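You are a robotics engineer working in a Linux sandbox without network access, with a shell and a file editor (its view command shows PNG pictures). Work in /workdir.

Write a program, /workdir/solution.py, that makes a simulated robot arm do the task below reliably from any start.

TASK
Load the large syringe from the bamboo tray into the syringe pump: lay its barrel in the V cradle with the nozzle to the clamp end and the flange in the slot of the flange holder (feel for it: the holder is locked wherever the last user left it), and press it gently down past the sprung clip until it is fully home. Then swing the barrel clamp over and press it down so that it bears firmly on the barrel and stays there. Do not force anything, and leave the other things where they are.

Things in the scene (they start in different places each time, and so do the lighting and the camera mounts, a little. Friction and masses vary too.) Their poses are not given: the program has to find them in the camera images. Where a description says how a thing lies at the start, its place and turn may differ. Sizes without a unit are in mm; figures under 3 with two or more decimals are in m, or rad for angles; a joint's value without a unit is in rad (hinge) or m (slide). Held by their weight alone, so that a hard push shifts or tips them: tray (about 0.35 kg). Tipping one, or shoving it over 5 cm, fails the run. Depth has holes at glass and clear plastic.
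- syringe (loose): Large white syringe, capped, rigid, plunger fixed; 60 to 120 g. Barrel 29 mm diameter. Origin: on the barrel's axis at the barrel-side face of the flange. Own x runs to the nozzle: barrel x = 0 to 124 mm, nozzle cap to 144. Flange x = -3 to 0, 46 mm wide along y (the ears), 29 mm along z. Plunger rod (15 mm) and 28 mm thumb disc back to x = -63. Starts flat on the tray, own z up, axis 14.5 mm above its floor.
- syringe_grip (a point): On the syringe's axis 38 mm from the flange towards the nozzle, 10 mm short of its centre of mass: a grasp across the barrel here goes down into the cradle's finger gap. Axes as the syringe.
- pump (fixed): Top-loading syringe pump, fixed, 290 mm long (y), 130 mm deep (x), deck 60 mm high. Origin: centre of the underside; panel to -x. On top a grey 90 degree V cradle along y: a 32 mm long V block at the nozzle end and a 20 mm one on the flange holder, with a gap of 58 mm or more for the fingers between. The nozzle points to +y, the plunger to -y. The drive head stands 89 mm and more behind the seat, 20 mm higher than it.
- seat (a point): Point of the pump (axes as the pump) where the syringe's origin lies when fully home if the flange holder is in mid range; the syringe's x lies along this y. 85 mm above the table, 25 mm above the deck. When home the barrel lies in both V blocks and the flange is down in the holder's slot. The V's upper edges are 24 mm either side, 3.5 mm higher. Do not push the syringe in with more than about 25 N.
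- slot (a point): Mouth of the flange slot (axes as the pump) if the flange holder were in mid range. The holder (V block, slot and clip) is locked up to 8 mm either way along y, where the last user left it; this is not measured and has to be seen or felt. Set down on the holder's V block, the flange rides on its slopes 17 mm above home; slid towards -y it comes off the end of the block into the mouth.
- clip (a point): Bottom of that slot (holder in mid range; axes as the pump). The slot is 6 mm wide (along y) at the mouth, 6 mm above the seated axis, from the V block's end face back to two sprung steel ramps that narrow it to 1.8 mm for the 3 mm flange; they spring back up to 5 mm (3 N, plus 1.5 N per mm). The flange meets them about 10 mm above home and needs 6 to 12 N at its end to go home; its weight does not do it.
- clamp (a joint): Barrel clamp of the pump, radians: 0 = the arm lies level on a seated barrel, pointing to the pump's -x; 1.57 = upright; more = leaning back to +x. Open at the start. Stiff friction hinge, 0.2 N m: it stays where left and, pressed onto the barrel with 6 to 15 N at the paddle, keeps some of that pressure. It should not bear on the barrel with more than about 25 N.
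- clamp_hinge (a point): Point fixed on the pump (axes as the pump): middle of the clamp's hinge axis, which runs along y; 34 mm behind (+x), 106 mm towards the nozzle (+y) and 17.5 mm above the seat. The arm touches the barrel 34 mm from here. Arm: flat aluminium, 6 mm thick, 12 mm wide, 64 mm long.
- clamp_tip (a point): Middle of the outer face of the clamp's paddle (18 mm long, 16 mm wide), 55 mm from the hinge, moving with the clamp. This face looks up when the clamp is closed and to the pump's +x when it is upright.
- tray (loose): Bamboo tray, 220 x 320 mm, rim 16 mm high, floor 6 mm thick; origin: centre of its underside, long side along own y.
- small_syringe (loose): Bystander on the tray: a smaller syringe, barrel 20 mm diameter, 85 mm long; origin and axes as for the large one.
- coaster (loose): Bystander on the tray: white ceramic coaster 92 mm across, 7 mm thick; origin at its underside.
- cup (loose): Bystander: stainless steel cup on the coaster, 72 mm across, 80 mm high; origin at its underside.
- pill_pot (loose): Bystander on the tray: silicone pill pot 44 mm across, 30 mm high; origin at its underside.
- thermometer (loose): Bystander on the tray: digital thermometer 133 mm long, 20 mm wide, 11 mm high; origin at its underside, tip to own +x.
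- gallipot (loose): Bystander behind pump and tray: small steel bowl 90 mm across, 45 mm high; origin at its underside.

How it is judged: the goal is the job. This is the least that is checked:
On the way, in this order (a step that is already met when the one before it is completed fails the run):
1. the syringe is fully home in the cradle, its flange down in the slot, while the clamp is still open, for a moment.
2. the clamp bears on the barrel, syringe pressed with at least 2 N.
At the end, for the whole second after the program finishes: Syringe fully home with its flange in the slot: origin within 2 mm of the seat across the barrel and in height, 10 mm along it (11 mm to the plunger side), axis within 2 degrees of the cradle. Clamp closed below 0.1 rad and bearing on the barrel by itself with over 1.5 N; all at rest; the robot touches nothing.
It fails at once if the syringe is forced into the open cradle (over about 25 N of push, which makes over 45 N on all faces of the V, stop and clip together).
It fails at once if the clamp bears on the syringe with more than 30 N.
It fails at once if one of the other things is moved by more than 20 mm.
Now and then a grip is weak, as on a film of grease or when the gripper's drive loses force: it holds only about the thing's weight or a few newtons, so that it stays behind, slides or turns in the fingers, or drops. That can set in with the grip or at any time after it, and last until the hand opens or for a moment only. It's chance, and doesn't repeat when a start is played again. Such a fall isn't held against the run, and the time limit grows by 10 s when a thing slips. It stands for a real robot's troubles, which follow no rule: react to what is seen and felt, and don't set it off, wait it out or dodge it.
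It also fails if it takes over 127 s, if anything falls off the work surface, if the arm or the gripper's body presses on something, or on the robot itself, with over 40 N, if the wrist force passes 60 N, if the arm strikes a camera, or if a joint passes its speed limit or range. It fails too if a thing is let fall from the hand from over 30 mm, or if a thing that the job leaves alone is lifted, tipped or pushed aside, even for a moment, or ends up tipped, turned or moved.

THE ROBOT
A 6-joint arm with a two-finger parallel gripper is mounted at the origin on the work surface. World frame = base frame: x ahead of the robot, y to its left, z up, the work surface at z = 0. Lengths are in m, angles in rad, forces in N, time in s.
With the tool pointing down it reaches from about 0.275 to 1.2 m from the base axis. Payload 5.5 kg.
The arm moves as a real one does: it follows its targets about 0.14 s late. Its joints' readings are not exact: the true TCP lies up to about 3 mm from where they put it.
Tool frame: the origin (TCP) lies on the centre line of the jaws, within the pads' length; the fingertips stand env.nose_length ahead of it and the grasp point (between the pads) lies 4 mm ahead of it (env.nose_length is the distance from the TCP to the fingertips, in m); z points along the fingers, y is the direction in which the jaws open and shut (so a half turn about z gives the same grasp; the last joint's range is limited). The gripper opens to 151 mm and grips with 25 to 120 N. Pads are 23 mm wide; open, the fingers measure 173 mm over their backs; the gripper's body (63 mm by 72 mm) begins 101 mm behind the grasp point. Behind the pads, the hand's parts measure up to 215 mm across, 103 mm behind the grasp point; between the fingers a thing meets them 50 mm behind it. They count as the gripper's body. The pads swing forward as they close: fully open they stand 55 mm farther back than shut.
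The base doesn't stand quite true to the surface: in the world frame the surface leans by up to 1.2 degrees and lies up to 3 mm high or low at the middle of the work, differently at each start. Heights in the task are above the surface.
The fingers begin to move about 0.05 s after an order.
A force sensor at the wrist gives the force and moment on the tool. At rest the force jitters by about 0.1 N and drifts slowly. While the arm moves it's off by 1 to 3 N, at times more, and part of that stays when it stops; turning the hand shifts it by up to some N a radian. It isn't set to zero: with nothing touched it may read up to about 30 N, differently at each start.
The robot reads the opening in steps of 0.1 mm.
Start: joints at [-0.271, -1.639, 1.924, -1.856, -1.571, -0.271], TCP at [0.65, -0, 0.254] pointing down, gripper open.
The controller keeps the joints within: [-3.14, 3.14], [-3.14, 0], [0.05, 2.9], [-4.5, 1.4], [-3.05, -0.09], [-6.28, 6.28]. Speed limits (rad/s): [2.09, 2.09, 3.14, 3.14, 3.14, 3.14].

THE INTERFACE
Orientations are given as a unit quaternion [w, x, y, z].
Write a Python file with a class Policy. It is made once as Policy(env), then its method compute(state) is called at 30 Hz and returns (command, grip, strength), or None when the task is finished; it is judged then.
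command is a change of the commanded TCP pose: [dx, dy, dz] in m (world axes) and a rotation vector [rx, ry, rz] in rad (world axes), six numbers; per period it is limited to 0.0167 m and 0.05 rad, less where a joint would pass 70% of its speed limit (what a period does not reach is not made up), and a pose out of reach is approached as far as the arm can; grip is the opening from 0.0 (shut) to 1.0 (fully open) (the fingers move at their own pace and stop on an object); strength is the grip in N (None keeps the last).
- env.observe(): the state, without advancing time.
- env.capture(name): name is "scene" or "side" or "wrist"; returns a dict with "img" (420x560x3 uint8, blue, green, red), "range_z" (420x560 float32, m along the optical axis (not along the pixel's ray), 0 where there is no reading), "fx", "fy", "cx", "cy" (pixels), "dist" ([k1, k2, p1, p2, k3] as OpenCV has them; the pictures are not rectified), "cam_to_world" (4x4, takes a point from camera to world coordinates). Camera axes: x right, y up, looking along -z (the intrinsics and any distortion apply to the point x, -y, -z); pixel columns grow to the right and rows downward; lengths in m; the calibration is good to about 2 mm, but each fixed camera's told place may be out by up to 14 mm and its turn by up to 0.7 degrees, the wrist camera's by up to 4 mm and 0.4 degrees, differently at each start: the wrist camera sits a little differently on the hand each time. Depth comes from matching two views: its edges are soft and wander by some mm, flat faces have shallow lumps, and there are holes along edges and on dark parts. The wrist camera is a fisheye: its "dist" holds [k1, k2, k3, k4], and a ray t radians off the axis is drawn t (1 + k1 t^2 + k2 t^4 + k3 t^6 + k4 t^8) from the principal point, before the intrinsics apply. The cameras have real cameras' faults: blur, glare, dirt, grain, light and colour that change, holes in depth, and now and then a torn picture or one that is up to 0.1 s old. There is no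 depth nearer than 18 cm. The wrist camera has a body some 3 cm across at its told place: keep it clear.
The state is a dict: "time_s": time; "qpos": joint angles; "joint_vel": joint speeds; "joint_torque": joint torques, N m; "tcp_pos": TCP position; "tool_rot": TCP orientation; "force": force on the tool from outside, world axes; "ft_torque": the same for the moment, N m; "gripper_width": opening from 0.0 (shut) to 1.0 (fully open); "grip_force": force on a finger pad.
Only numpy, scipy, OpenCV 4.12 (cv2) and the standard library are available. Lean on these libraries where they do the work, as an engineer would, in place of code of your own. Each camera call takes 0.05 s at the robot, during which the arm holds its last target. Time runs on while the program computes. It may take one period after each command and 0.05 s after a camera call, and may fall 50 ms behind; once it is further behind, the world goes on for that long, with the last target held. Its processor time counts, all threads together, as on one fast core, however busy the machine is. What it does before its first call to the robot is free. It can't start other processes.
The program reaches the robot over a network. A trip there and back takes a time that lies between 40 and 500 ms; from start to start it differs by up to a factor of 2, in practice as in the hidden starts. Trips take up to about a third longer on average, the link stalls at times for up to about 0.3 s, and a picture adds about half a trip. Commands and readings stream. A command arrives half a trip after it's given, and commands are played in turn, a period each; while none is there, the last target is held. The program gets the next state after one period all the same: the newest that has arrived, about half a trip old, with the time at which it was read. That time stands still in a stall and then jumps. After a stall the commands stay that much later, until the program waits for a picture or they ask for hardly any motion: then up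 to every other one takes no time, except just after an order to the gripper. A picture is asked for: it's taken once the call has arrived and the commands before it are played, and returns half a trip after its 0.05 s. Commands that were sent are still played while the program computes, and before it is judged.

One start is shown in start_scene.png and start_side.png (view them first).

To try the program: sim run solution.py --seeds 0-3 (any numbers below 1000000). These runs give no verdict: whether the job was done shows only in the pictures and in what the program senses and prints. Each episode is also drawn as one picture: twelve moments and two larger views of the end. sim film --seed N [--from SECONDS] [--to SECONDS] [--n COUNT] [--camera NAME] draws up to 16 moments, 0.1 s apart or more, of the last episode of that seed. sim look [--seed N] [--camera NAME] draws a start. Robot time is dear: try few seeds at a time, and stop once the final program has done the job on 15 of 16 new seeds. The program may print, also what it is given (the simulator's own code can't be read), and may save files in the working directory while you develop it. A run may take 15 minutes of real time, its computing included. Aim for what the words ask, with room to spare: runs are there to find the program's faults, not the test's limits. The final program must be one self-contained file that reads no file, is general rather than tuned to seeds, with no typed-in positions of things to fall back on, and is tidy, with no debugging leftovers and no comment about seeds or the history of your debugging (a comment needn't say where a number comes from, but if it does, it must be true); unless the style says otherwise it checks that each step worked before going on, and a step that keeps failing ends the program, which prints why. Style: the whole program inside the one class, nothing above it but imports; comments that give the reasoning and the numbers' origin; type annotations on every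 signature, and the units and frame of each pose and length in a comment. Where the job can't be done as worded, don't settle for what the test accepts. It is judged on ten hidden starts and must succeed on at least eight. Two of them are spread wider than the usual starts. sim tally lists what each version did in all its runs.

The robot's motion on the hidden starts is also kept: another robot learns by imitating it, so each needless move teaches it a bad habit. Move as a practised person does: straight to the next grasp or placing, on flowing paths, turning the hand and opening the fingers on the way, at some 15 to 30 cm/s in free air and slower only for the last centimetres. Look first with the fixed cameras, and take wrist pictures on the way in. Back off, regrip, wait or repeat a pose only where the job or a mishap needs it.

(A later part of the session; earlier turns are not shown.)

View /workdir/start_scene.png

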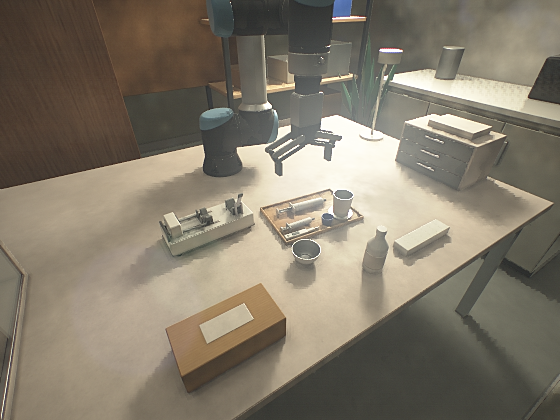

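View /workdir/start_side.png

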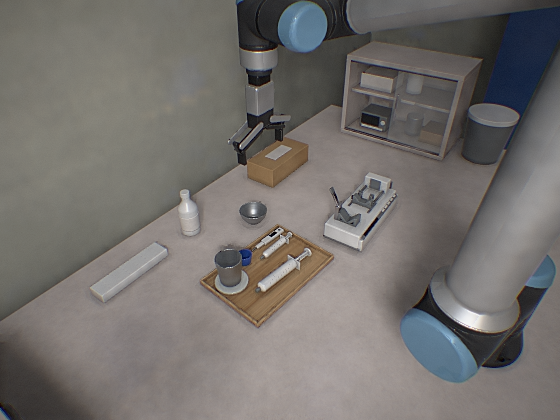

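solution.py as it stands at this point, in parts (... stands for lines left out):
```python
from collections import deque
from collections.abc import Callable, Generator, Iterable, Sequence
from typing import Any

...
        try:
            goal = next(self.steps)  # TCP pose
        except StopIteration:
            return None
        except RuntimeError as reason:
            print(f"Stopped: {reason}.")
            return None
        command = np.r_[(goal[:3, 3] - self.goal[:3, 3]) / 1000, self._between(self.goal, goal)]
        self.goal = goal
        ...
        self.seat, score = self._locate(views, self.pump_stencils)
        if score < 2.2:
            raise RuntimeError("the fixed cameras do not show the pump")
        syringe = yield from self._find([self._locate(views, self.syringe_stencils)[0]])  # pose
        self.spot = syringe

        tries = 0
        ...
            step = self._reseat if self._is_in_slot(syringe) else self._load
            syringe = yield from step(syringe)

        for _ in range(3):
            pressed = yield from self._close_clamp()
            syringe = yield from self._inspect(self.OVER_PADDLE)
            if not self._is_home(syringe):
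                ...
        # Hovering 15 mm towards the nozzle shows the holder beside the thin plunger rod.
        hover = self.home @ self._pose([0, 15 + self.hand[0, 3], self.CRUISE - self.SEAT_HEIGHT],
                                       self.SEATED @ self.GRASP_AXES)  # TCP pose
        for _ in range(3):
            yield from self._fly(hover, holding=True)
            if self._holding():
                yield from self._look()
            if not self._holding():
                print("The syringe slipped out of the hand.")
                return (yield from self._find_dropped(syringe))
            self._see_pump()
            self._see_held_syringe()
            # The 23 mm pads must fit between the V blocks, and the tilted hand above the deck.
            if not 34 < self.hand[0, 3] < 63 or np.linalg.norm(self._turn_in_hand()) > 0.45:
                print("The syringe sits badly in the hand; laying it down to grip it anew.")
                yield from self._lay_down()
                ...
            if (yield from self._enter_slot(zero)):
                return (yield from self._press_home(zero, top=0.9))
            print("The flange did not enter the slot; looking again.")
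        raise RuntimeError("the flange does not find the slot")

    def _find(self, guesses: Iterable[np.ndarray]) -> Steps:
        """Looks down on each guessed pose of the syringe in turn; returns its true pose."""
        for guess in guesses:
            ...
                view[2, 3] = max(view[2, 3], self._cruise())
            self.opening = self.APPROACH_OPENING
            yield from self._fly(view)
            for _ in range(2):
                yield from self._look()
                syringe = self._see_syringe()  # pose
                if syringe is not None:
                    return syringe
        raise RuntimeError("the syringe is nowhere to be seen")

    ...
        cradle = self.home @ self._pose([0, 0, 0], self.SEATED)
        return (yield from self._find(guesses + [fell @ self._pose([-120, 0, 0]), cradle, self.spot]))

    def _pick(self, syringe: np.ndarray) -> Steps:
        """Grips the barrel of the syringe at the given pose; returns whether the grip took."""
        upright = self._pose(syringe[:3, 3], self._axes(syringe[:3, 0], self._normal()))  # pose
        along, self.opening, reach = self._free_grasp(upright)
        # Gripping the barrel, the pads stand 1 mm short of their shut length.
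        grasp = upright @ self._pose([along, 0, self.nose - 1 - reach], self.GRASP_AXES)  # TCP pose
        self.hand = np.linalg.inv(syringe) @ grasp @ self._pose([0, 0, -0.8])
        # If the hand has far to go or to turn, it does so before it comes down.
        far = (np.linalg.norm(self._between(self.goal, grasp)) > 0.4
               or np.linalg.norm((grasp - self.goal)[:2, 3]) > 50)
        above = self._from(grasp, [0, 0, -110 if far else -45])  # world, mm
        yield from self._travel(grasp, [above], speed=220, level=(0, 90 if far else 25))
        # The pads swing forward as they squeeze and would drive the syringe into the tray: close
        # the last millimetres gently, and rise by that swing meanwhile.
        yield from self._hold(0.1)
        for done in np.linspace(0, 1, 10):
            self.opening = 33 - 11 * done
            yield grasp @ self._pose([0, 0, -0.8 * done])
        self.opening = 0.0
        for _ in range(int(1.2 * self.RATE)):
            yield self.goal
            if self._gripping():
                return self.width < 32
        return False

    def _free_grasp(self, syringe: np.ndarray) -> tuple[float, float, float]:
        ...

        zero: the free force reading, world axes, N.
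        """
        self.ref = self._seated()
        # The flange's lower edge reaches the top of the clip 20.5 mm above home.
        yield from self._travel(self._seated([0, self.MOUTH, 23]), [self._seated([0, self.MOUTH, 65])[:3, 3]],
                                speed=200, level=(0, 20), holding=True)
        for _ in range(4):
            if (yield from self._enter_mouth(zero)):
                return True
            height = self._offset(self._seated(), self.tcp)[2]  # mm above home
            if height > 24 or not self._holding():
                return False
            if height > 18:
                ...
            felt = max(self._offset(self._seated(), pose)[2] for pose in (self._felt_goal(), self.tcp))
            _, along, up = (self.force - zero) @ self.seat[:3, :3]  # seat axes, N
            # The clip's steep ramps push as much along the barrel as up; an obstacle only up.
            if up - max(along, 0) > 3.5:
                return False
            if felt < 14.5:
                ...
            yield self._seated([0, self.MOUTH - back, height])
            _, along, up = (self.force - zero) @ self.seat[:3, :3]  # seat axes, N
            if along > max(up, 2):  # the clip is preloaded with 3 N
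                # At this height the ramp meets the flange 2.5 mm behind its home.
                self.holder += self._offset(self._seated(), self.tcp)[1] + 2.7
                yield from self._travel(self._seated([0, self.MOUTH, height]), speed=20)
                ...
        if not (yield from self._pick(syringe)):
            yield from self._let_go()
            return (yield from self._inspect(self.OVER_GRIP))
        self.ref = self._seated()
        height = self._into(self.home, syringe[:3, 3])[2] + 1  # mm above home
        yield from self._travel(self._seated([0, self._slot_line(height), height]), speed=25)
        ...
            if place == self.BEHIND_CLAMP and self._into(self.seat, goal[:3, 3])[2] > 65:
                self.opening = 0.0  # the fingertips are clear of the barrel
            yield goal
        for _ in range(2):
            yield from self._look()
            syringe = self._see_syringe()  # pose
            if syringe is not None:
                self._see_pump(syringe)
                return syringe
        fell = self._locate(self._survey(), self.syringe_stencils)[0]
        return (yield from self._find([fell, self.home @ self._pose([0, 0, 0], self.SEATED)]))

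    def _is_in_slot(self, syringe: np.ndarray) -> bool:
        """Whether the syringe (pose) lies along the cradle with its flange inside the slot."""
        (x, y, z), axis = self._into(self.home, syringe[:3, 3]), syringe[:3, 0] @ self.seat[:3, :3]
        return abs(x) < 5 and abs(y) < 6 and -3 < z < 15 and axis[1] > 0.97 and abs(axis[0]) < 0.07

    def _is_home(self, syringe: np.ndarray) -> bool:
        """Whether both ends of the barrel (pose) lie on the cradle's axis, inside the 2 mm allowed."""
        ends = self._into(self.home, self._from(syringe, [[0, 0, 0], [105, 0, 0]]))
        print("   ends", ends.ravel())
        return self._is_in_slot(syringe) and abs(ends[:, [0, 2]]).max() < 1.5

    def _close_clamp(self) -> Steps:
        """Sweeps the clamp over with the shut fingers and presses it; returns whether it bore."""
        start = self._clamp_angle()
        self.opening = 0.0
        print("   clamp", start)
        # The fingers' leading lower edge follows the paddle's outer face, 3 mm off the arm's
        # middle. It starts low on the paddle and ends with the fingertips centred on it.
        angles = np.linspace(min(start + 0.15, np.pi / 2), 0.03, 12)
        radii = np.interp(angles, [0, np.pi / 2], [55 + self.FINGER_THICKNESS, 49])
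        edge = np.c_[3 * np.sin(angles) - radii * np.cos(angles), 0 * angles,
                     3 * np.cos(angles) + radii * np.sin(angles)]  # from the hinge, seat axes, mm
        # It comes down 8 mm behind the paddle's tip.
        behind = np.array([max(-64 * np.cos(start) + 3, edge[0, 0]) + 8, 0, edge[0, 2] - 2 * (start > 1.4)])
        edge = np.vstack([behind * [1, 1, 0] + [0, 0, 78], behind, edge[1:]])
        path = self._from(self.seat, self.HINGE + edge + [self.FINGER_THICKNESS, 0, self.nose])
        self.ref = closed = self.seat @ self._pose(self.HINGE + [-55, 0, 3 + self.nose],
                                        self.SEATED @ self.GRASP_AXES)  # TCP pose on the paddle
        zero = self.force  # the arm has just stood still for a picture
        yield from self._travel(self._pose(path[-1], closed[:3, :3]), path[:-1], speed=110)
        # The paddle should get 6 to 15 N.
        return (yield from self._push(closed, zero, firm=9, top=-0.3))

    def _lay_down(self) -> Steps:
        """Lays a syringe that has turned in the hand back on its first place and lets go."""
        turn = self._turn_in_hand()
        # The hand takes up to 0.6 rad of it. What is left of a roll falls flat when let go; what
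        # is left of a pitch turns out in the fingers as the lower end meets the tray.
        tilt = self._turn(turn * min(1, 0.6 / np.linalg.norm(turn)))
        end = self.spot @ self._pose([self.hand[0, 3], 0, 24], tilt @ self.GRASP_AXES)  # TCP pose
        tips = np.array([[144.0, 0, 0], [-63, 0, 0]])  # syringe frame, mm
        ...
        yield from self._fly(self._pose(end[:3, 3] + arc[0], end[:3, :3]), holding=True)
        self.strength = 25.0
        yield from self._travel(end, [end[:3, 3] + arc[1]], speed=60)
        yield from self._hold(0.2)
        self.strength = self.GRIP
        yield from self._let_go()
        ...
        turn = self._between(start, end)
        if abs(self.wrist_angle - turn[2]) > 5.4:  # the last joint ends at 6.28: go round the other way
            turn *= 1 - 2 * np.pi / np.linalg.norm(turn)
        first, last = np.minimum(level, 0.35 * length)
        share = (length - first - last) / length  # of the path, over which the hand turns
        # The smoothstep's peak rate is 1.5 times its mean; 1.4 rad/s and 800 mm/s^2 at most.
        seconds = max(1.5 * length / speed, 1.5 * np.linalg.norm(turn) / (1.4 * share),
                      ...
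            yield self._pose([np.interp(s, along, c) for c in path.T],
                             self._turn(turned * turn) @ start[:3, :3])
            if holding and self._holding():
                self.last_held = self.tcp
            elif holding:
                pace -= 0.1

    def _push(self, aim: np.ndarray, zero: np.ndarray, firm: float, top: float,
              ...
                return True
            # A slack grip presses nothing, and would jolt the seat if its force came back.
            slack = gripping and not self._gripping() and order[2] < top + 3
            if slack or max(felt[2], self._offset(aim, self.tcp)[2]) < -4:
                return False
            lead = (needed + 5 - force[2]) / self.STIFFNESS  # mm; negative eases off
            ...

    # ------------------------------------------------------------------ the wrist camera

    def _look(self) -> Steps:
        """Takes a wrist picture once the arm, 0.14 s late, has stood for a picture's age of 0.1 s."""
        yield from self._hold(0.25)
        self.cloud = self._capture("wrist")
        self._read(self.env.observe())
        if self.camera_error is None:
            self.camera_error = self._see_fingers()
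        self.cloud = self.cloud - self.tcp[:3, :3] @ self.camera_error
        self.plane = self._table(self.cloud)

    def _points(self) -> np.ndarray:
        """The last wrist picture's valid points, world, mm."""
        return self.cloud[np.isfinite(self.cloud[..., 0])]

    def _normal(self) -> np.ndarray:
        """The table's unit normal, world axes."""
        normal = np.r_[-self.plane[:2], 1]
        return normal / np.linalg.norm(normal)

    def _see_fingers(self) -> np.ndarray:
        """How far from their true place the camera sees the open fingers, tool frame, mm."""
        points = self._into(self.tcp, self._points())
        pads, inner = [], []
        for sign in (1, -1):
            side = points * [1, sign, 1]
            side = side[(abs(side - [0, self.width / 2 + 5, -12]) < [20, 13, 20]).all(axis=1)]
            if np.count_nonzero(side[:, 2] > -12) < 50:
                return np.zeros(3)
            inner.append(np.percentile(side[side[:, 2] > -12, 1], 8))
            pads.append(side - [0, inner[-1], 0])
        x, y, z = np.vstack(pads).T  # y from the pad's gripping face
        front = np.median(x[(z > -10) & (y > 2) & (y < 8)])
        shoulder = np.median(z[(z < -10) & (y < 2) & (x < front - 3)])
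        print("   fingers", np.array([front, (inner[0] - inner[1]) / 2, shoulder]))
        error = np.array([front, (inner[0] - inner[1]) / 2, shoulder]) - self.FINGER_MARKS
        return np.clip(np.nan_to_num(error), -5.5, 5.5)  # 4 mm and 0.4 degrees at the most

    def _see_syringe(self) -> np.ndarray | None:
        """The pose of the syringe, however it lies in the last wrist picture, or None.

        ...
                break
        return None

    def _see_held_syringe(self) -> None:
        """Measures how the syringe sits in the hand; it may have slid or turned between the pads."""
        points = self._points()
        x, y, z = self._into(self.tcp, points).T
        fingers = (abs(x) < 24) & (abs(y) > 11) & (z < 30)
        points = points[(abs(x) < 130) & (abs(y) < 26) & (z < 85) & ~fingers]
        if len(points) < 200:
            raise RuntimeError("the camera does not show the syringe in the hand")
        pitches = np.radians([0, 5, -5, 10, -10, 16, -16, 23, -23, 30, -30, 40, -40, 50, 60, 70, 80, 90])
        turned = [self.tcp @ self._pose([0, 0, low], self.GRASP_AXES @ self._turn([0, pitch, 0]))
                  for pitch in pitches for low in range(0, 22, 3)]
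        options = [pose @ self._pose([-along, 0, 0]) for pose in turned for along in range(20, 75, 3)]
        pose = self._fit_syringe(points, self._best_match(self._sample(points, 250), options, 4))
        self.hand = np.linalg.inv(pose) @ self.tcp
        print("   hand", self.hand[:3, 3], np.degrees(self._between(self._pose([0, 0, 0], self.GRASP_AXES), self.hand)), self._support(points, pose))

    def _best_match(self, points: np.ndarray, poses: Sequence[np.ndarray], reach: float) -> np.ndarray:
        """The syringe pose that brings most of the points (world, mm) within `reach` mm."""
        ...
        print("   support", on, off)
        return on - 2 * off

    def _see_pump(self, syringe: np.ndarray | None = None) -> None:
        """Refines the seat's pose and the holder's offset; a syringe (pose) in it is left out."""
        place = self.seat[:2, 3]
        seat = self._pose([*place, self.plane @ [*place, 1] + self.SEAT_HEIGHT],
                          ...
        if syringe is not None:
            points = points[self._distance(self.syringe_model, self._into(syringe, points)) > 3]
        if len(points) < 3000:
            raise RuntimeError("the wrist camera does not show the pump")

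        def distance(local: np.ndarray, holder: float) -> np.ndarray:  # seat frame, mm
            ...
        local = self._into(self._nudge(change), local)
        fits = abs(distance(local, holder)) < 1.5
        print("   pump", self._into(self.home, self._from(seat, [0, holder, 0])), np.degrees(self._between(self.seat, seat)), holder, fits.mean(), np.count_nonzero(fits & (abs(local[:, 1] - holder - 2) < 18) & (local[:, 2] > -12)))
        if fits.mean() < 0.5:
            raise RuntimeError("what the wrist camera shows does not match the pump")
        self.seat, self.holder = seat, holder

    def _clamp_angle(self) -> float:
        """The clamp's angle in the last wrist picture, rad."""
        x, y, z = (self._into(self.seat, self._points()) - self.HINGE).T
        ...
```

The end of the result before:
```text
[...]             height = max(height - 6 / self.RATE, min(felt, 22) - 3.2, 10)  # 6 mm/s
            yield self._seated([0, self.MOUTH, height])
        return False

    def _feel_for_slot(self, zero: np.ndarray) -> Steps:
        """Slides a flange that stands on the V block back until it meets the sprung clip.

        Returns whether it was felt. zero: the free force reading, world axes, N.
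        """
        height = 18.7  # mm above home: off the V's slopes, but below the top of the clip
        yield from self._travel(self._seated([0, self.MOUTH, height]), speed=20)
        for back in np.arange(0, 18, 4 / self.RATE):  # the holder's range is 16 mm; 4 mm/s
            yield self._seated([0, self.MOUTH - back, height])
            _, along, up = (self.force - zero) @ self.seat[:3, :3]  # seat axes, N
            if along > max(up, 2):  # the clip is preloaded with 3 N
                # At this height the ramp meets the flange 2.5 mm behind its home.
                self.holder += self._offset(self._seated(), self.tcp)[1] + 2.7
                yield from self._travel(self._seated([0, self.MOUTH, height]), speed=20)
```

```bash
cd /workdir; python3 - <<'E'
import re
s=open('solution.py').read()
s=re.sub(r'\n +print\("   [^\n]*','',s)
s=s.replace("        self.ref = self._seated()\n","").replace("self.ref = closed = self.seat","closed = self.seat")
def sub(a,b,new):
    global s
    i=s.index(a);j=s.index(b,i);s=s[:i]+new+s[j:]
def rep(a,b):
    global s
    assert s.count(a)==1,(a,s.count(a));s=s.replace(a,b)
rep("Callable, Generator, Iterable, Sequence","Callable, Generator, Sequence")
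rep("""        syringe = yield from self._find([self._locate(views, self.syringe_stencils)[0]])  # pose
""","""        guess, score = self._locate(views, self.syringe_stencils)  # pose
        if score < 2.2:
            raise RuntimeError("the fixed cameras do not show the syringe")
        syringe = yield from self._find([guess])  # pose
""")
sub("            yield from self._fly(hover, holding=True)","            # The 23 mm pads",'''            yield from self._fly(hover, holding=True)
            if self._holding():
                yield from self._look()
            if not self._holding():
                print("The syringe slipped out of the hand.")
                return (yield from self._find_dropped(syringe))
            if not (self._see_pump() and self._see_held_syringe()):
                print("The picture does not show both the holder and the held syringe.")
                continue
''')
rep("        for _ in range(3):\n            yield from self._fly(hover","        for _ in range(4):\n            yield from self._fly(hover")
rep('raise RuntimeError("the flange does not find the slot")','raise RuntimeError("the flange could not be brought into the slot")')
sub("    def _find(self","    def _pick(",'''    def _find(self, guesses: Sequence[np.ndarray]) -> Steps:
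        """Looks down on each guessed pose of the syringe in turn; returns its true pose."""
        for guess in guesses:
            # From 125 mm over the barrel's middle, the whole syringe shows ahead of the fingers.
            level = self._pose(guess[:3, 3], self._axes(guess[:3, 0] * [1, 1, 0], self.UP))  # pose
            view = level @ self._pose([53, 0, 125], self.GRASP_AXES)  # TCP pose
            if np.linalg.norm((self._into(self.seat, view[:3, 3]) - self.HINGE)[:2]) < 130:
                view[2, 3] = max(view[2, 3], self._cruise())
            self.opening = self.APPROACH_OPENING
            yield from self._fly(view)
            syringe = yield from self._look_for_syringe()  # pose
            if syringe is not None:
                return syringe
        raise RuntimeError("the syringe is nowhere to be seen")

    def _find_dropped(self, picked: np.ndarray | None = None) -> Steps:
        """Finds a lost syringe, perhaps still at the pose it was picked from; returns its pose."""
        fell = self.last_held @ np.linalg.inv(self.hand)  # the syringe's pose when last felt
        stayed = picked is not None and np.linalg.norm((fell - picked)[:3, 3]) < 60
        fell[2, 3] = self.seat[2, 3]  # it may have landed as high as the cradle
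        # It keeps the hand's speed as it falls, and the hand travels roughly along the barrel.
        guesses = [fell @ self._pose([along, 0, 0]) for along in (0, 110, -110)]  # poses
        if stayed:
            guesses.insert(0, picked)
        else:
            # The stencil fits only a syringe that lies flat on the tray or the table.
            seen, _ = self._locate(self._survey(), self.syringe_stencils)  # pose
            if np.linalg.norm((seen - fell)[:2, 3]) < 250:
                guesses.insert(int(self._is_over_pump(fell)), seen)
        return (yield from self._find([*guesses, self.home @ self._pose([0, 0, 0], self.SEATED)]))

''')
rep('''        upright = self._pose(syringe[:3, 3], self._axes(syringe[:3, 0], self._normal()))  # pose
''','''        # The hand follows the barrel's slope up to 0.4 rad, but never its roll.
        axis = syringe[:3, 0].copy()  # world axes
        axis[2] = np.clip(axis[2], *np.tan([-0.4, 0.4]) * np.linalg.norm(axis[:2]))
        axes = self._axes(axis, self._normal())
        upright = self._pose(self._from(syringe, [45, 0, 0]) - 45 * axes[:, 0], axes)  # pose
''')
rep('''        self.hand = np.linalg.inv(syringe) @ grasp @ self._pose([0, 0, -0.8])
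''','''        # The pads swing forward as they squeeze and would drive the syringe into the tray, so the
        # hand rises by about that swing while they close the last millimetres gently.
        swing = np.array([0, 0, -0.8])  # tool frame, mm
        self.hand = np.linalg.inv(syringe) @ grasp @ self._pose(swing)
''')
rep('''        # The pads swing forward as they squeeze and would drive the syringe into the tray: close
        # the last millimetres gently, and rise by that swing meanwhile.
''','')
rep("grasp @ self._pose([0, 0, -0.8 * done])","grasp @ self._pose(done * swing)")
rep('''                return self.width < 32
''','''                self.last_held = self.tcp
                return self.width < 32  # wider: something else is between the pads
''')
rep('''        yield from self._travel(self._seated([0, self.MOUTH, 23]), [self._seated([0, self.MOUTH, 65])[:3, 3]],
                                speed=200, level=(0, 20), holding=True)
''','''        corner = self._seated([0, self.MOUTH, 65])[:3, 3]  # world, mm
        yield from self._travel(self._seated([0, self.MOUTH, 23]), [corner], speed=200,
                                level=(0, 20), holding=True)
''')
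rep("            if height > 24 or not self._holding():","            if height > 24 or not self._holding():  # not the holder, or nothing left to insert")
rep("            if up - max(along, 0) > 3.5:","            if up - max(along, 0) > 3.5 or not self._holding():")
rep("# At this height the ramp meets the flange 2.5 mm behind its home.","# At this height the ramp meets the flange some 2.7 mm behind its home.")
sub("        for _ in range(2):\n            yield from self._look()\n            syringe = self._see_syringe()  # pose\n            if syringe is not None:\n                self._see_pump","    def _is_in_slot",'''        syringe = yield from self._look_for_syringe()  # pose
        return syringe if syringe is not None else (yield from self._find_dropped())

    def _is_over_pump(self, syringe: np.ndarray) -> bool:
        """Whether the middle of the syringe (pose) is over the pump's 130 x 290 mm."""
        x, y, _ = self._into(self.seat, self._from(syringe, [45, 0, 0]))  # seat frame, mm
        return abs(x + 8) < 65 and abs(y - 6) < 145

''')
sub("    def _is_in_slot","    def _lay_down",'''    def _is_in_slot(self, syringe: np.ndarray) -> bool:
        """Whether the syringe (pose) lies along the cradle with its flange inside the slot."""
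        x, y, z = self._into(self.home, syringe[:3, 3])  # mm; on the V block, z would be 17
        across, along, _ = syringe[:3, 0] @ self.seat[:3, :3]
        return abs(x) < 5 and abs(y) < 6 and -3 < z < 15 and along > 0.97 and abs(across) < 0.07

    def _is_home(self, syringe: np.ndarray) -> bool:
        """Whether the syringe (pose) lies in both V blocks, to better than the 2 mm allowed."""
        ends = self._into(self.home, self._from(syringe, [[0, 0, 0], [105, 0, 0]]))  # mm
        return self._is_in_slot(syringe) and abs(ends[:, [0, 2]]).max() < 1.5

    def _close_clamp(self) -> Steps:
        """Sweeps the clamp over with the shut fingers and presses it; returns whether it bore."""
        zero = self.force  # N; the arm has just stood still for a picture
        start = self._clamp_angle()
        self.opening = 0.0
        # The fingers' leading lower edge follows the paddle's outer face, 3 mm off the arm's
        # middle. It starts low on the paddle (46 to 64 mm from the hinge) and ends some 2 mm above
        # closed, with the fingertips centred on it.
        angles = np.linspace(min(start + 0.15, np.pi / 2), 0.03, 12)
        radii = np.interp(angles, [0, np.pi / 2], [55 + self.FINGER_THICKNESS, 49])
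        edge = np.c_[3 * np.sin(angles) - radii * np.cos(angles), np.zeros_like(angles),
                     3 * np.cos(angles) + radii * np.sin(angles)]  # from the hinge, seat axes, mm
        # The edge comes down 8 mm behind the paddle's tip, from above the clamp's reach.
        behind = max(3 - 64 * np.cos(start), edge[0, 0]) + 8
        edge = np.vstack([[behind, 0, 78], [behind, 0, edge[0, 2] - 2], edge[1:]])
        path = self._from(self.seat, self.HINGE + edge + [self.FINGER_THICKNESS, 0, self.nose])
        closed = self.seat @ self._pose(self.HINGE + [-55, 0, 3 + self.nose],
                                        self.SEATED @ self.GRASP_AXES)  # TCP pose on the paddle
        yield from self._travel(self._pose(path[-1], closed[:3, :3]), path[:-1], speed=110)
        # The force goes on rising for a moment, to 11 to 14 N of the 6 to 15 N asked for.
        return (yield from self._push(closed, zero, firm=9.5, top=-0.3))

''')
sub("        tilt = self._turn(turn * min(","        yield from self._hold(0.2)",'''        tilt = self._turn(turn * 0.6 / max(np.linalg.norm(turn), 0.6))
        end = self.spot @ self._pose([self.hand[0, 3], 0, 24], tilt @ self.GRASP_AXES)  # TCP pose
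        # The syringe's tips from the TCP, and where the lower one is when level: world axes, mm.
        tips = self._from(end @ np.linalg.inv(self.hand), [[144, 0, 0], [-63, 0, 0]]) - end[:3, 3]
        low = tips[tips[:, 2].argmin()]
        level = self.spot[:3, 0] * np.sign(low @ self.spot[:3, 0]) * np.linalg.norm(low)
        # The TCP's start and midway point on an arc about that tip, world, mm.
        arc = [end[:3, 3] + level - np.linalg.norm(low) * v / np.linalg.norm(v)
               for v in (low, low + level)]
        yield from self._fly(self._pose(arc[0], end[:3, :3]), holding=True)
        self.strength = 25.0  # the lightest grip lets it turn
        yield from self._travel(end, arc[1:], speed=60)
''')
rep("        first, last = np.minimum(level, 0.35 * length)\n","        first, last = np.multiply(level, min(1, 0.7 * length / (sum(level) + 1e-9)))\n")
rep("            if slack or max(felt[2], self._offset(aim, self.tcp)[2]) < -4:","            missed = max(felt[2], self._offset(aim, self.tcp)[2]) < (-2.5 if gripping else -4.5)\n            if slack or missed:")
sub("    def _look(self)","    def _points(",'''    def _look(self) -> Steps:
        """Takes a wrist picture once the arm, 0.14 s late, has stood for a picture's age of 0.1 s."""
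        yield from self._hold(0.25)
        for _ in range(4):
            self.cloud = self._capture("wrist")
            self._read(self.env.observe())
            if self.camera_error is None:
                self.camera_error = self._see_fingers()
            if self.camera_error is not None and len(self._points()) > 20000:
                break
        else:
            raise RuntimeError("the wrist camera gives no usable depth")
        self.cloud = self.cloud - self.tcp[:3, :3] @ self.camera_error
        self.plane = self._table(self.cloud)
        # The controller drops whatever part of an order it cannot reach in time.
        if (np.linalg.norm((self.tcp - self.goal)[:3, 3]) > 2
                or np.linalg.norm(self._between(self.tcp, self.goal)) > 0.01):
            self.goal = self.tcp

    def _look_for_syringe(self) -> Steps:
        """The syringe's pose as seen from here in one of two pictures, or None."""
        for _ in range(2):
            yield from self._look()
            syringe = self._see_syringe()  # pose
            if syringe is not None:
                if self._is_over_pump(syringe):
                    self._see_pump(syringe)
                return syringe
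        return None

''')
rep("def _see_fingers(self) -> np.ndarray:","def _see_fingers(self) -> np.ndarray | None:")
rep("                return np.zeros(3)\n","                return None\n")
sub("        front = np.median(x[","    def _see_syringe",'''        front = np.median(x[(z > -10) & (y < 8)])
        shoulder = z[(z < -10) & (y < 2) & (x < front - 3)]
        if len(shoulder) < 30:
            return None
        return np.array([front, (inner[0] - inner[1]) / 2, np.median(shoulder)]) - self.FINGER_MARKS

''')
rep('''    def _see_held_syringe(self) -> None:
        """Measures how the syringe sits in the hand; it may have slid or turned between the pads."""''','''    def _see_held_syringe(self) -> bool:
        """Measures the grip, which may have slid or turned; returns whether the picture shows it."""''')
rep('''            raise RuntimeError("the camera does not show the syringe in the hand")
''','''            return False
        # The pads leave it free only to pitch and to slide along and across them (mm).
''')
rep('''        self.hand = np.linalg.inv(pose) @ self.tcp
''','''        self.hand = np.linalg.inv(pose) @ self.tcp
        return True
''')
rep('''    def _see_pump(self, syringe: np.ndarray | None = None) -> None:
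        """Refines the seat's pose and the holder's offset; a syringe (pose) in it is left out."""''','''    def _see_pump(self, syringe: np.ndarray | None = None) -> bool:
        """Refines the seat's pose and the holder's offset; returns whether the picture bore them out.

        syringe: the pose of one that lies on the pump, whose points are left out.
        """''')
rep('''            raise RuntimeError("the wrist camera does not show the pump")''','''            return False''')
sub("        if fits.mean() < 0.5:","    def _clamp_angle",'''        on_holder = (abs(local[:, 1] - holder - 2) < 18) & (local[:, 2] > -12)
        if fits.mean() < 0.5 or np.count_nonzero(fits & on_holder) < 100:
            return False
        self.seat, self.holder = seat, holder
        return True

''')
open('solution.py','w').write(s)
E
awk 'length>100{print FILENAME":"NR": "length}' solution.py | wc -l; sed -n '/--- moving and feeling/,/--- shapes/p' solution.py
```

```text
29
    # ------------------------------------------------------------------ moving and feeling

    def _holding(self) -> bool:
        """The squeezed barrel keeps the jaws about 25 mm apart."""
        return self.width > 21

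    def _gripping(self) -> bool:
        return self._holding() and self.grip_force > 0.6 * self.strength

    def _cruise(self) -> float:
        """World z of the TCP for crossing the pump, mm."""
        return self.plane @ [*self.seat[:2, 3], 1] + self.CRUISE

    def _let_go(self) -> Steps:
        """Opens just clear of the barrel; the fingers start sooner than the arm, so 0.15 s will do."""
        self.opening = 42.0
        yield from self._hold(0.15)

    def _hold(self, seconds: float) -> Steps:
        for _ in range(round(seconds * self.RATE)):
            yield self.goal

    def _fly(self, end: np.ndarray, holding: bool = False) -> Steps:
        """Goes to a TCP pose: up, across at cruising height and down, in one arc."""
        start, cruise = self.goal[:3, 3], self._cruise()
        height = cruise if np.linalg.norm((end[:3, 3] - start)[:2]) > 60 else max(start[2], end[2, 3])
        via = [np.r_[p[:2], height] for p in (start, end[:3, 3]) if p[2] < height - 10]  # world, mm
        # Low down, the hand does not turn: the syringe's ends would swing into its neighbours.
        level = [max(cruise - 110 - p[2], 0) for p in (start, end[:3, 3])]
        yield from self._travel(end, via, level=level, holding=holding)

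    def _travel(self, end: np.ndarray, via: Sequence[np.ndarray] = (), speed: float = 320,
                level: Sequence[float] = (0, 0), holding: bool = False) -> Steps:
        """Goes to a TCP pose on a smooth path that rounds off the corners `via` (world, mm).

        speed: the peak, mm/s. level: the first and last mm of the path, over which the hand does
        not turn. holding: the move brakes early if the syringe is lost.
        """
        start = self.goal
        corners = np.array([start[:3, 3], *via, end[:3, 3]])
        # Extra control points on long legs keep the rounding within 100 mm of its corner.
        controls = [corners[0]]
        for a, b in zip(corners, corners[1:]):
            controls += list(np.linspace(a, b, 2 + int(np.linalg.norm(b - a) / 150))[1:])
        degree = min(len(controls) - 1, 2)
        knots = np.r_[[0] * degree, np.linspace(0, 1, len(controls) - degree + 1), [1] * degree]
        path = BSpline(knots, np.array(controls), degree)(np.linspace(0, 1, 300))
        along = np.r_[0, np.cumsum(np.linalg.norm(np.diff(path, axis=0), axis=1) + 1e-9)]
        length = along[-1]

        turn = self._between(start, end)
        if abs(self.wrist_angle - turn[2]) > 5.4:  # the last joint ends at 6.28: go round the other way
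            turn *= 1 - 2 * np.pi / np.linalg.norm(turn)
        first, last = np.multiply(level, min(1, 0.7 * length / (sum(level) + 1e-9)))
        share = (length - first - last) / length  # of the path, over which the hand turns
        # The smoothstep's peak rate is 1.5 times its mean; 1.4 rad/s and 800 mm/s^2 at most.
        seconds = max(1.5 * length / speed, 1.5 * np.linalg.norm(turn) / (1.4 * share),
                      np.sqrt(6 * length / 800))
        t, pace, step = 0.0, 1.0, 1 / np.ceil(seconds * self.RATE)
        while t < 1 - 1e-9 and pace > 0:
            t = min(t + pace * step, 1)
            s = length * t * t * (3 - 2 * t)
            turned = np.clip((s - first) / (share * length), 0, 1)
            yield self._pose([np.interp(s, along, c) for c in path.T],
                             self._turn(turned * turn) @ start[:3, :3])
            if holding and self._holding():
                self.last_held = self.tcp
            elif holding:
                pace -= 0.1

    def _push(self, aim: np.ndarray, zero: np.ndarray, firm: float, top: float,
              gripping: bool = False) -> Steps:
        """Presses along the pump's -z, on the clamp or with the syringe; returns True at `firm` N.

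        A hard stop is expected at the TCP pose `aim`, and no more than `top` mm above it. The
        force that is read belongs to an older order, so the newest one is kept on a leash: it
        leads that older one by no more than the stop takes at 5 N over `firm`.
        zero: the free force reading, world axes, N.
        """
        order = self._offset(aim, self.goal)  # seat axes, mm
        # The loaded arm bends away from its base, which would shove the barrel up one face of the
        # V. The order is drawn in by as much, just before the load comes.
        outward = np.r_[aim[:2, 3], 0] @ self.seat[:3, :3]
        drawn_in = -self.ARM_BEND * firm * outward[:2] / np.linalg.norm(outward)  # seat x, y, mm
        drag, firm_for = 0.0, 0
        for _ in range(int(8 * self.RATE)):
            felt = self._offset(aim, self._felt_goal())  # seat axes, mm
            force = (self.force - zero) @ self.seat[:3, :3]  # seat axes, N
            if top + 0.5 < felt[2] < top + 3:  # the clip's or the hinge's friction, not yet the stop
                drag += 0.3 * (force[2] - drag)
            needed = np.clip(drag + 4, firm, firm + 4)
            firm_for += force[2] > needed
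            # On one face of the V alone, the side force is a third of the push or more.
            centred = not gripping or abs(force[0]) < 0.3 * force[2] or firm_for > self.RATE
            if force[2] > needed and centred:
                return True
            # A slack grip presses nothing, and would jolt the seat if its force came back.
            slack = gripping and not self._gripping() and order[2] < top + 3
            missed = max(felt[2], self._offset(aim, self.tcp)[2]) < (-2.5 if gripping else -4.5)
            if slack or missed:
                return False
            lead = (needed + 5 - force[2]) / self.STIFFNESS  # mm; negative eases off
            if lead < 0 and felt[2] < top:
                order[2] = max(order[2], felt[2] - lead)
            speed = np.clip(lead / self.DELAY + 6 * max(order[2] - top, 0), 0, 12 * (lead > 0))  # mm/s
            order[2] = np.clip(min(felt[2], top) - lead, order[2] - speed / self.RATE, order[2])
            if gripping and felt[2] > top:
                share = np.interp(order[2], [top, top + 4], [1, 0])
                order[:2] += 0.5 * ([0, self._slot_line(order[2])] + share * drawn_in - order[:2])
            elif gripping:
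                # Give way to side forces, so that the barrel slides to the bottom of the V.
                order[:2] += 0.3 * (felt[:2] + force[:2] / 14 - order[:2])  # 14 N/mm
            yield self._shifted(aim, order)
        return False

    def _felt_goal(self) -> np.ndarray:
        """The commanded TCP pose that the newest readings belong to."""
        return next((goal for time, goal in reversed(self.orders) if time <= self.time - self.DELAY),
                    self.orders[0][1])

    def _offset(self, aim: np.ndarray, pose: np.ndarray) -> np.ndarray:
        """Where one TCP pose lies from another, seat axes, mm."""
        return (pose[:3, 3] - aim[:3, 3]) @ self.seat[:3, :3]

    def _shifted(self, aim: np.ndarray, offset: Sequence[float]) -> np.ndarray:
        """A TCP pose moved by an offset in seat axes, mm."""
        return self._pose(aim[:3, 3] + self.seat[:3, :3] @ offset, aim[:3, :3])

    # ------------------------------------------------------------------ the fixed cameras

    def _capture(self, name: str) -> np.ndarray:
        """A camera's picture as rows x columns x 3 world points in mm, NaN where it has no depth."""
        shot = self.env.capture(name)
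        depth = 1000 * shot["range_z"]
        if name not in self.rays:
            matrix = np.array([[shot["fx"], 0, shot["cx"]], [0, shot["fy"], shot["cy"]], [0, 0, 1]])
            pixels = np.indices(depth.shape, np.float32)[::-1].reshape(2, -1).T[:, None].copy()
            undistort = cv2.fisheye.undistortPoints if name == "wrist" else cv2.undistortPoints
            flat = undistort(pixels, matrix, np.array(shot["dist"], float)).reshape(*depth.shape, 2)
            self.rays[name] = np.dstack([flat[..., 0], -flat[..., 1], -np.ones_like(depth)])
        camera = np.array(shot["cam_to_world"], float)[:3] * [1, 1, 1, 1000]  # pose
        return cv2.transform(self.rays[name] * np.where(depth > 0, depth, np.nan)[..., None], camera)

    @staticmethod
    def _table(cloud: np.ndarray) -> np.ndarray:
        """The plane z = a x + b y + c (world, mm) through the bare table in a picture."""
        points = cloud[::4, ::4].reshape(-1, 3)
        points = points[(abs(points - [600, 0, 0]) < [400, 650, 40]).all(axis=1)]
        terms = np.c_[points[:, :2], np.ones(len(points))]
        near = np.ones(len(points), bool)
        for band in (20, 12, 8, 5, 4, 4):
            plane = np.linalg.lstsq(terms[near], points[near, 2], rcond=None)[0]
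            near = abs(terms @ plane - points[:, 2]) < band
        return plane

    def _survey(self) -> list[np.ndarray]:
        """Each fixed camera's points: world x, y and height above its own view of the table, mm."""
        views = []
        for name in ("side", "scene"):
            cloud = self._capture(name)
            plane = self._table(cloud)
            points = cloud[(abs(cloud - [550, 0, 0]) < [400, 600, 190]).all(axis=2)]
            points[:, 2] -= points[:, :2] @ plane[:2] + plane[2]
            views.append(points)
        return views

    def _stencils(self, model: Model, lift: float, cell: int, levels: Sequence[float],
                  margin: int) -> dict[str, Any]:
        """Spectra of a model's outline at three levels above the table, turned in 10 degree steps.

        A stencil is positive where the model stands above its level and negative elsewhere, out to
        `margin`. lift: the height of the model's origin; cell: the map's grid. All in mm.
        """
        field, corner = model
        top = np.where(field <= 0, np.arange(field.shape[2]) + corner[2] + lift, 0).max(axis=2)
        top = np.pad(top, margin)
        disc = cv2.getStructuringElement(cv2.MORPH_ELLIPSE, (2 * margin + 1,) * 2)
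        region = cv2.dilate((top > 0).astype(np.uint8), disc) > 0
        layers = []
        for level in levels:
            above, below = top > level, region & (top <= level)
            layers.append(above / max(above.sum(), 1) - below / below.sum())
        layers = cv2.blur(np.dstack(layers).astype(np.float32), (cell, cell)) * cell ** 2
        size = [fft.next_fast_len(span // cell, True) for span in self.MAP_SPAN]
        x, y = np.meshgrid(*[fft.fftfreq(n, 1 / n) * cell for n in size], indexing="ij")
        yaws, turned = np.radians(np.arange(0, 360, 10)), []
        for yaw in yaws:
            u = np.cos(yaw) * x + np.sin(yaw) * y - corner[0] + margin
            v = np.cos(yaw) * y - np.sin(yaw) * x - corner[1] + margin
            turned.append(cv2.remap(layers, np.float32(v), np.float32(u), cv2.INTER_LINEAR))
        return {"cell": cell, "size": size, "levels": np.array(levels), "lift": lift, "yaws": yaws,
                "spectra": fft.rfft2(np.moveaxis(turned, 3, 1)).conj()}

    def _locate(self, views: list[np.ndarray], stencils: dict[str, Any]) -> tuple[np.ndarray, float]:
        """A thing's rough pose and its score: 5 for a perfect match, 1 for bare table."""
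        cell, size, yaws = stencils["cell"], stencils["size"], stencils["yaws"]
        scores = []
        for points in views:
            cells = np.rint((points[:, :2] - self.MAP_CORNER) / cell).astype(int)
            index = np.ravel_multi_index(cells.T, size)
            count, total = (
                cv2.GaussianBlur(np.float32(np.bincount(index, w, np.prod(size)).reshape(size)), (3, 3), 0.5)
                for w in (None, points[:, 2]))
            height = total / np.maximum(count, 1e-3)
            # Cells that the camera cannot see count neither way.
            signs = np.clip((height - stencils["levels"][:, None, None]) / 4, -1, 1) * (count > 0.1)
            spectrum = (stencils["spectra"] * fft.rfft2(np.float32(signs))).sum(axis=1)
            scores.append(fft.irfft2(spectrum, size))
        # Each camera may be some 15 mm out: let them agree within that, then take their mean.
        slack = round(15 / cell)
        window = np.ones((2 * slack + 1,) * 2)
        both = np.mean([[cv2.dilate(s, window) for s in score] for score in scores], axis=0)
        turn, i, j = np.unravel_index(both.argmax(), both.shape)
        i, j = max(i - slack, 0), max(j - slack, 0)
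        near = [score[turn, i:i + len(window), j:j + len(window)] for score in scores]
        peak = np.mean([np.unravel_index(s.argmax(), s.shape) for s in near], axis=0) + (i, j)
        before, best, after = (both[(turn + k) % len(yaws)].max() for k in (-1, 0, 1))
        yaw = yaws[turn] + yaws[1] * (after - before) / (2 * (2 * best - before - after) + 1e-9)
        place = [*(self.MAP_CORNER + cell * peak), stencils["lift"]]
        return self._pose(place, self._turn(yaw * self.UP)), float(best)

    # ------------------------------------------------------------------ the wrist camera

    def _look(self) -> Steps:
        """Takes a wrist picture once the arm, 0.14 s late, has stood for a picture's age of 0.1 s."""
        yield from self._hold(0.25)
        for _ in range(4):
            self.cloud = self._capture("wrist")
            self._read(self.env.observe())
            if self.camera_error is None:
                self.camera_error = self._see_fingers()
            if self.camera_error is not None and len(self._points()) > 20000:
                break
        else:
            raise RuntimeError("the wrist camera gives no usable depth")
        self.cloud = self.cloud - self.tcp[:3, :3] @ self.camera_error
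        self.plane = self._table(self.cloud)
        # The controller drops whatever part of an order it cannot reach in time.
        if (np.linalg.norm((self.tcp - self.goal)[:3, 3]) > 2
                or np.linalg.norm(self._between(self.tcp, self.goal)) > 0.01):
            self.goal = self.tcp

    def _look_for_syringe(self) -> Steps:
        """The syringe's pose as seen from here in one of two pictures, or None."""
        for _ in range(2):
            yield from self._look()
            syringe = self._see_syringe()  # pose
            if syringe is not None:
                if self._is_over_pump(syringe):
                    self._see_pump(syringe)
                return syringe
        return None

    def _points(self) -> np.ndarray:
        """The last wrist picture's valid points, world, mm."""
        return self.cloud[np.isfinite(self.cloud[..., 0])]

    def _normal(self) -> np.ndarray:
        """The table's unit normal, world axes."""
        normal = np.r_[-self.plane[:2], 1]
        return normal / np.linalg.norm(normal)

    def _see_fingers(self) -> np.ndarray | None:
        """How far from their true place the camera sees the open fingers, tool frame, mm."""
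        points = self._into(self.tcp, self._points())
        pads, inner = [], []
        for sign in (1, -1):
            side = points * [1, sign, 1]
            side = side[(abs(side - [0, self.width / 2 + 5, -12]) < [20, 13, 20]).all(axis=1)]
            if np.count_nonzero(side[:, 2] > -12) < 50:
                return None
            inner.append(np.percentile(side[side[:, 2] > -12, 1], 8))
            pads.append(side - [0, inner[-1], 0])
        x, y, z = np.vstack(pads).T  # y from the pad's gripping face
        front = np.median(x[(z > -10) & (y < 8)])
        shoulder = z[(z < -10) & (y < 2) & (x < front - 3)]
        if len(shoulder) < 30:
            return None
        return np.array([front, (inner[0] - inner[1]) / 2, np.median(shoulder)]) - self.FINGER_MARKS

    def _see_syringe(self) -> np.ndarray | None:
        """The pose of the syringe, however it lies in the last wrist picture, or None.

        Each surface point votes for the point one barrel radius beneath it along its normal.
        Only on a cylinder of that radius do the votes crowd onto a line.
        """
        valid = np.isfinite(self.cloud[..., 0])
        weight = cv2.GaussianBlur(np.float32(valid), (0, 0), 1.5)[::2, ::2]
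        smooth = cv2.GaussianBlur(np.nan_to_num(self.cloud), (0, 0), 1.5)[::2, ::2]
        smooth /= np.maximum(weight, 1e-3)[..., None]
        normals = np.cross(np.gradient(smooth, axis=0), np.gradient(smooth, axis=1))
        normals /= np.linalg.norm(normals, axis=2, keepdims=True) + 1e-9
        height = smooth[..., 2] - smooth[..., :2] @ self.plane[:2] - self.plane[2]
        keep = (weight > 0.9) & (height > 18) & (height < 140) & (normals[..., 2] > 0.4)
        votes = smooth[keep] - self.RADIUS * normals[keep]
        if len(votes) < 100:
            return None
        votes = votes[np.argsort(-cKDTree(votes).query_ball_point(votes, 2.5, return_length=True))[:500]]
        points = self._points()
        points = points[points[:, 2] - points[:, :2] @ self.plane[:2] - self.plane[2] > 12]

        for _ in range(3):
            # The line through two random votes that gathers the most others.
            a, b = votes[self.rng.integers(len(votes), size=(2, 150))]
            span = np.linalg.norm(b - a, axis=1, keepdims=True)
            rest = votes - (a + b)[:, None] / 2
            off = np.linalg.norm(np.cross(rest, ((b - a) / (span + 1e-6))[:, None]), axis=2)
            on = (off < 2) & (span > 15) & (span < 124) & (np.linalg.norm(rest, axis=2) < 80)
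            on = on[on.sum(axis=1).argmax()]
            if on.sum() < 20:
                break
            axis, centre = np.float64(cv2.fitLine(np.float32(votes[on]), cv2.DIST_HUBER, 0, 0.01, 0.01)).reshape(2, 3)
            near = points[np.linalg.norm(np.cross(points - centre, axis), axis=1) < 28]
            # The flange and plunger settle which way it points and where along the line it lies.
            options = [self._pose(centre - back * way, self._axes(way, self._normal()))
                       for way in (axis, -axis) for back in np.arange(0, 124, 1.5)]
            pose = self._fit_syringe(near, self._best_match(self._sample(near, 1500), options, 2.5))
            # The pump's rounded edges can pass for a barrel, but their axis lies inside the pump.
            clear = self._distance(self.body_model, self._into(self.seat, self._from(pose, [[60, 0, 0]])))
            if clear[0] > 5 and self._support(near, pose) > 1800:
                return pose
            votes = votes[~on]
            if len(votes) < 30:
                break
        return None

    def _see_held_syringe(self) -> bool:
        """Measures the grip, which may have slid or turned; returns whether the picture shows it."""
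        points = self._points()
        x, y, z = self._into(self.tcp, points).T
        fingers = (abs(x) < 24) & (abs(y) > 11) & (z < 30)
        points = points[(abs(x) < 130) & (abs(y) < 26) & (z < 85) & ~fingers]
        if len(points) < 200:
            return False
        # The pads leave it free only to pitch and to slide along and across them (mm).
        pitches = np.radians([0, 5, -5, 10, -10, 16, -16, 23, -23, 30, -30, 40, -40, 50, 60, 70, 80, 90])
        turned = [self.tcp @ self._pose([0, 0, low], self.GRASP_AXES @ self._turn([0, pitch, 0]))
                  for pitch in pitches for low in range(0, 22, 3)]
        options = [pose @ self._pose([-along, 0, 0]) for pose in turned for along in range(20, 75, 3)]
        pose = self._fit_syringe(points, self._best_match(self._sample(points, 250), options, 4))
        self.hand = np.linalg.inv(pose) @ self.tcp
        return True

    def _best_match(self, points: np.ndarray, poses: Sequence[np.ndarray], reach: float) -> np.ndarray:
        """The syringe pose that brings most of the points (world, mm) within `reach` mm."""
        poses = np.array(poses)
        local = (points - poses[:, None, :3, 3]) @ poses[:, :3, :3]
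        distance = self._distance(self.syringe_model, local)
        # No point can be seen deep inside the syringe: those count against the pose.
        match = np.maximum(1 - abs(distance) / reach, 0) - 2 * (distance < -reach - 1)
        return poses[match.sum(axis=1).argmax()]

    def _fit_syringe(self, points: np.ndarray, pose: np.ndarray) -> np.ndarray:
        """Refines a syringe pose on points (world, mm)."""
        for reach, scale in ((5, 1.5), (3, 0.7)):
            # Only the flange's ears show the roll. They are few points: try it out coarsely first.
            local = self._into(pose, points)
            ears = (abs(local[:, 0] + 1.5) < 3.5) & (np.hypot(local[:, 1], local[:, 2]) > 17)
            if reach == 3 and ears.sum() > 15:
                rolls = np.radians([0, *range(-80, 0, 20), *range(20, 100, 20)])
                pose = self._best_match(points[ears], [pose @ self._pose([0, 0, 0], self._turn([r, 0, 0])) for r in rolls], 2)
                local = self._into(pose, points)
            local = local[abs(self._distance(self.syringe_model, local)) < reach]
            flange = abs(local[:, 0] + 1.5) < 5.5
            local = np.vstack([self._sample(local[flange], 600), self._sample(local[~flange], 1400)])
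            change = self._align(local, lambda p, _: self._distance(self.syringe_model, p), 6, scale)
            pose = pose @ self._nudge(change)
        return pose

    def _support(self, points: np.ndarray, pose: np.ndarray) -> float:
        """The area (mm^2) of a syringe pose that the points confirm, less what they contradict."""
        local = self._into(pose, points)
        distance = self._distance(self.syringe_model, local)
        up = pose[2, :3]
        beside = (distance > 3) & (distance < 12) & (local[:, 1:] @ up[1:] > 5) & (local[:, 0] > 5)
        on, off = (9 * len(np.unique(np.floor(points[group, :2] / 3) @ [1000, 1]))
                   for group in (abs(distance) < 1.5, beside))
        return on - 2 * off

    def _see_pump(self, syringe: np.ndarray | None = None) -> bool:
        """Refines the seat's pose and the holder's offset; returns whether the picture bore them out.

        syringe: the pose of one that lies on the pump, whose points are left out.
        """
        place = self.seat[:2, 3]
        seat = self._pose([*place, self.plane @ [*place, 1] + self.SEAT_HEIGHT],
                          self._axes(np.cross(self.seat[:3, 1], self._normal()), self._normal()))
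        points = self._points()
        points = points[(abs(self._into(seat, points) - [0, 0, -37]) < [105, 170, 60]).all(axis=1)]
        if syringe is not None:
            points = points[self._distance(self.syringe_model, self._into(syringe, points)) > 3]
        if len(points) < 3000:
            return False

        def distance(local: np.ndarray, holder: float) -> np.ndarray:  # seat frame, mm
            return np.minimum.reduce([self._distance(self.body_model, local),
                                      self._distance(self.holder_model, local - [0, holder, 0]),
                                      local[..., 2] + self.SEAT_HEIGHT])

        holder = self.holder
        few = self._into(seat, self._sample(points, 1000))
        for axis, span in ((0, 30), (1, 30), (0, 6)):  # the fixed cameras' error, mm
            shifts = np.arange(-span, span + 1, 2.0)[:, None] * np.eye(3)[axis]
            misfit = np.minimum(abs(distance(few - shifts[:, None], holder)), 6).sum(axis=1)
            shift = shifts[misfit.argmin()]
            few, seat = few - shift, seat @ self._pose(shift)
        for scale, stride in ((2.5, 3), (0.8, 1)):
            local = self._into(seat, points)
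            local = local[local[:, 2] > -45]
            by_holder = (abs(local[:, 0]) < 38) & (abs(local[:, 1] - 2) < 32)
            few = self._sample(local[by_holder], 700)
            holder = min(np.arange(-12.0, 13), key=lambda h: np.minimum(abs(distance(few, h)), 4).sum())
            # The bare deck fixes only height and tilt, so most of the points are spent elsewhere.
            deck = (abs(local[:, 2] + 25) < 2) & (distance(local + 6 * self.UP, holder) > 4)
            groups = ((deck, 400), (by_holder & ~deck, 1200), (~by_holder & ~deck, 1600))
            local = np.vstack([self._sample(local[group], count) for group, count in groups])
            change = self._align(local[::stride], lambda p, extra: distance(p, holder + extra[0]), 7, scale)
            seat, holder = seat @ self._nudge(change), holder + change[6]
        local = self._into(self._nudge(change), local)
        fits = abs(distance(local, holder)) < 1.5
        on_holder = (abs(local[:, 1] - holder - 2) < 18) & (local[:, 2] > -12)
        if fits.mean() < 0.5 or np.count_nonzero(fits & on_holder) < 100:
            return False
        self.seat, self.holder = seat, holder
        return True

    def _clamp_angle(self) -> float:
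        """The clamp's angle in the last wrist picture, rad."""
        x, y, z = (self._into(self.seat, self._points()) - self.HINGE).T
        # Beyond the barrel and the hinge's bracket, only the arm's outer part stands above the hinge.
        paddle = (abs(y) < 7) & (abs(np.hypot(x, z) - 57) < 9) & (z > -1)
        if paddle.sum() < 15:
            return 2.2  # not seen: take it to be wide open
        angle = np.median(np.arctan2(z[paddle], -x[paddle]))
        return float(angle - 3 / 57 * np.cos(angle))  # the face seen lies 3 mm off the arm's middle

    def _align(self, points: np.ndarray, distance: Callable[[np.ndarray, np.ndarray], np.ndarray],
               count: int, scale: float) -> np.ndarray:
        """The nudge of a model (and any further unknowns) that best fits points in its frame, mm.

        The Cauchy loss of that scale (mm) ignores the stray points along depth edges. It is folded
        into the residuals, which lets Levenberg-Marquardt take full steps.
        """
        def residuals(change: np.ndarray) -> np.ndarray:
            gaps = distance(self._into(self._nudge(change), points), change[6:]) / scale
            return np.r_[np.sign(gaps) * np.sqrt(np.log1p(gaps ** 2)), change / 5]

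        return least_squares(residuals, np.zeros(count), method="lm", ftol=1e-4, max_nfev=80).x

    def _sample(self, points: np.ndarray, count: int) -> np.ndarray:
        return points[self.rng.permutation(len(points))[:count]]

    # ------------------------------------------------------------------ shapes
```

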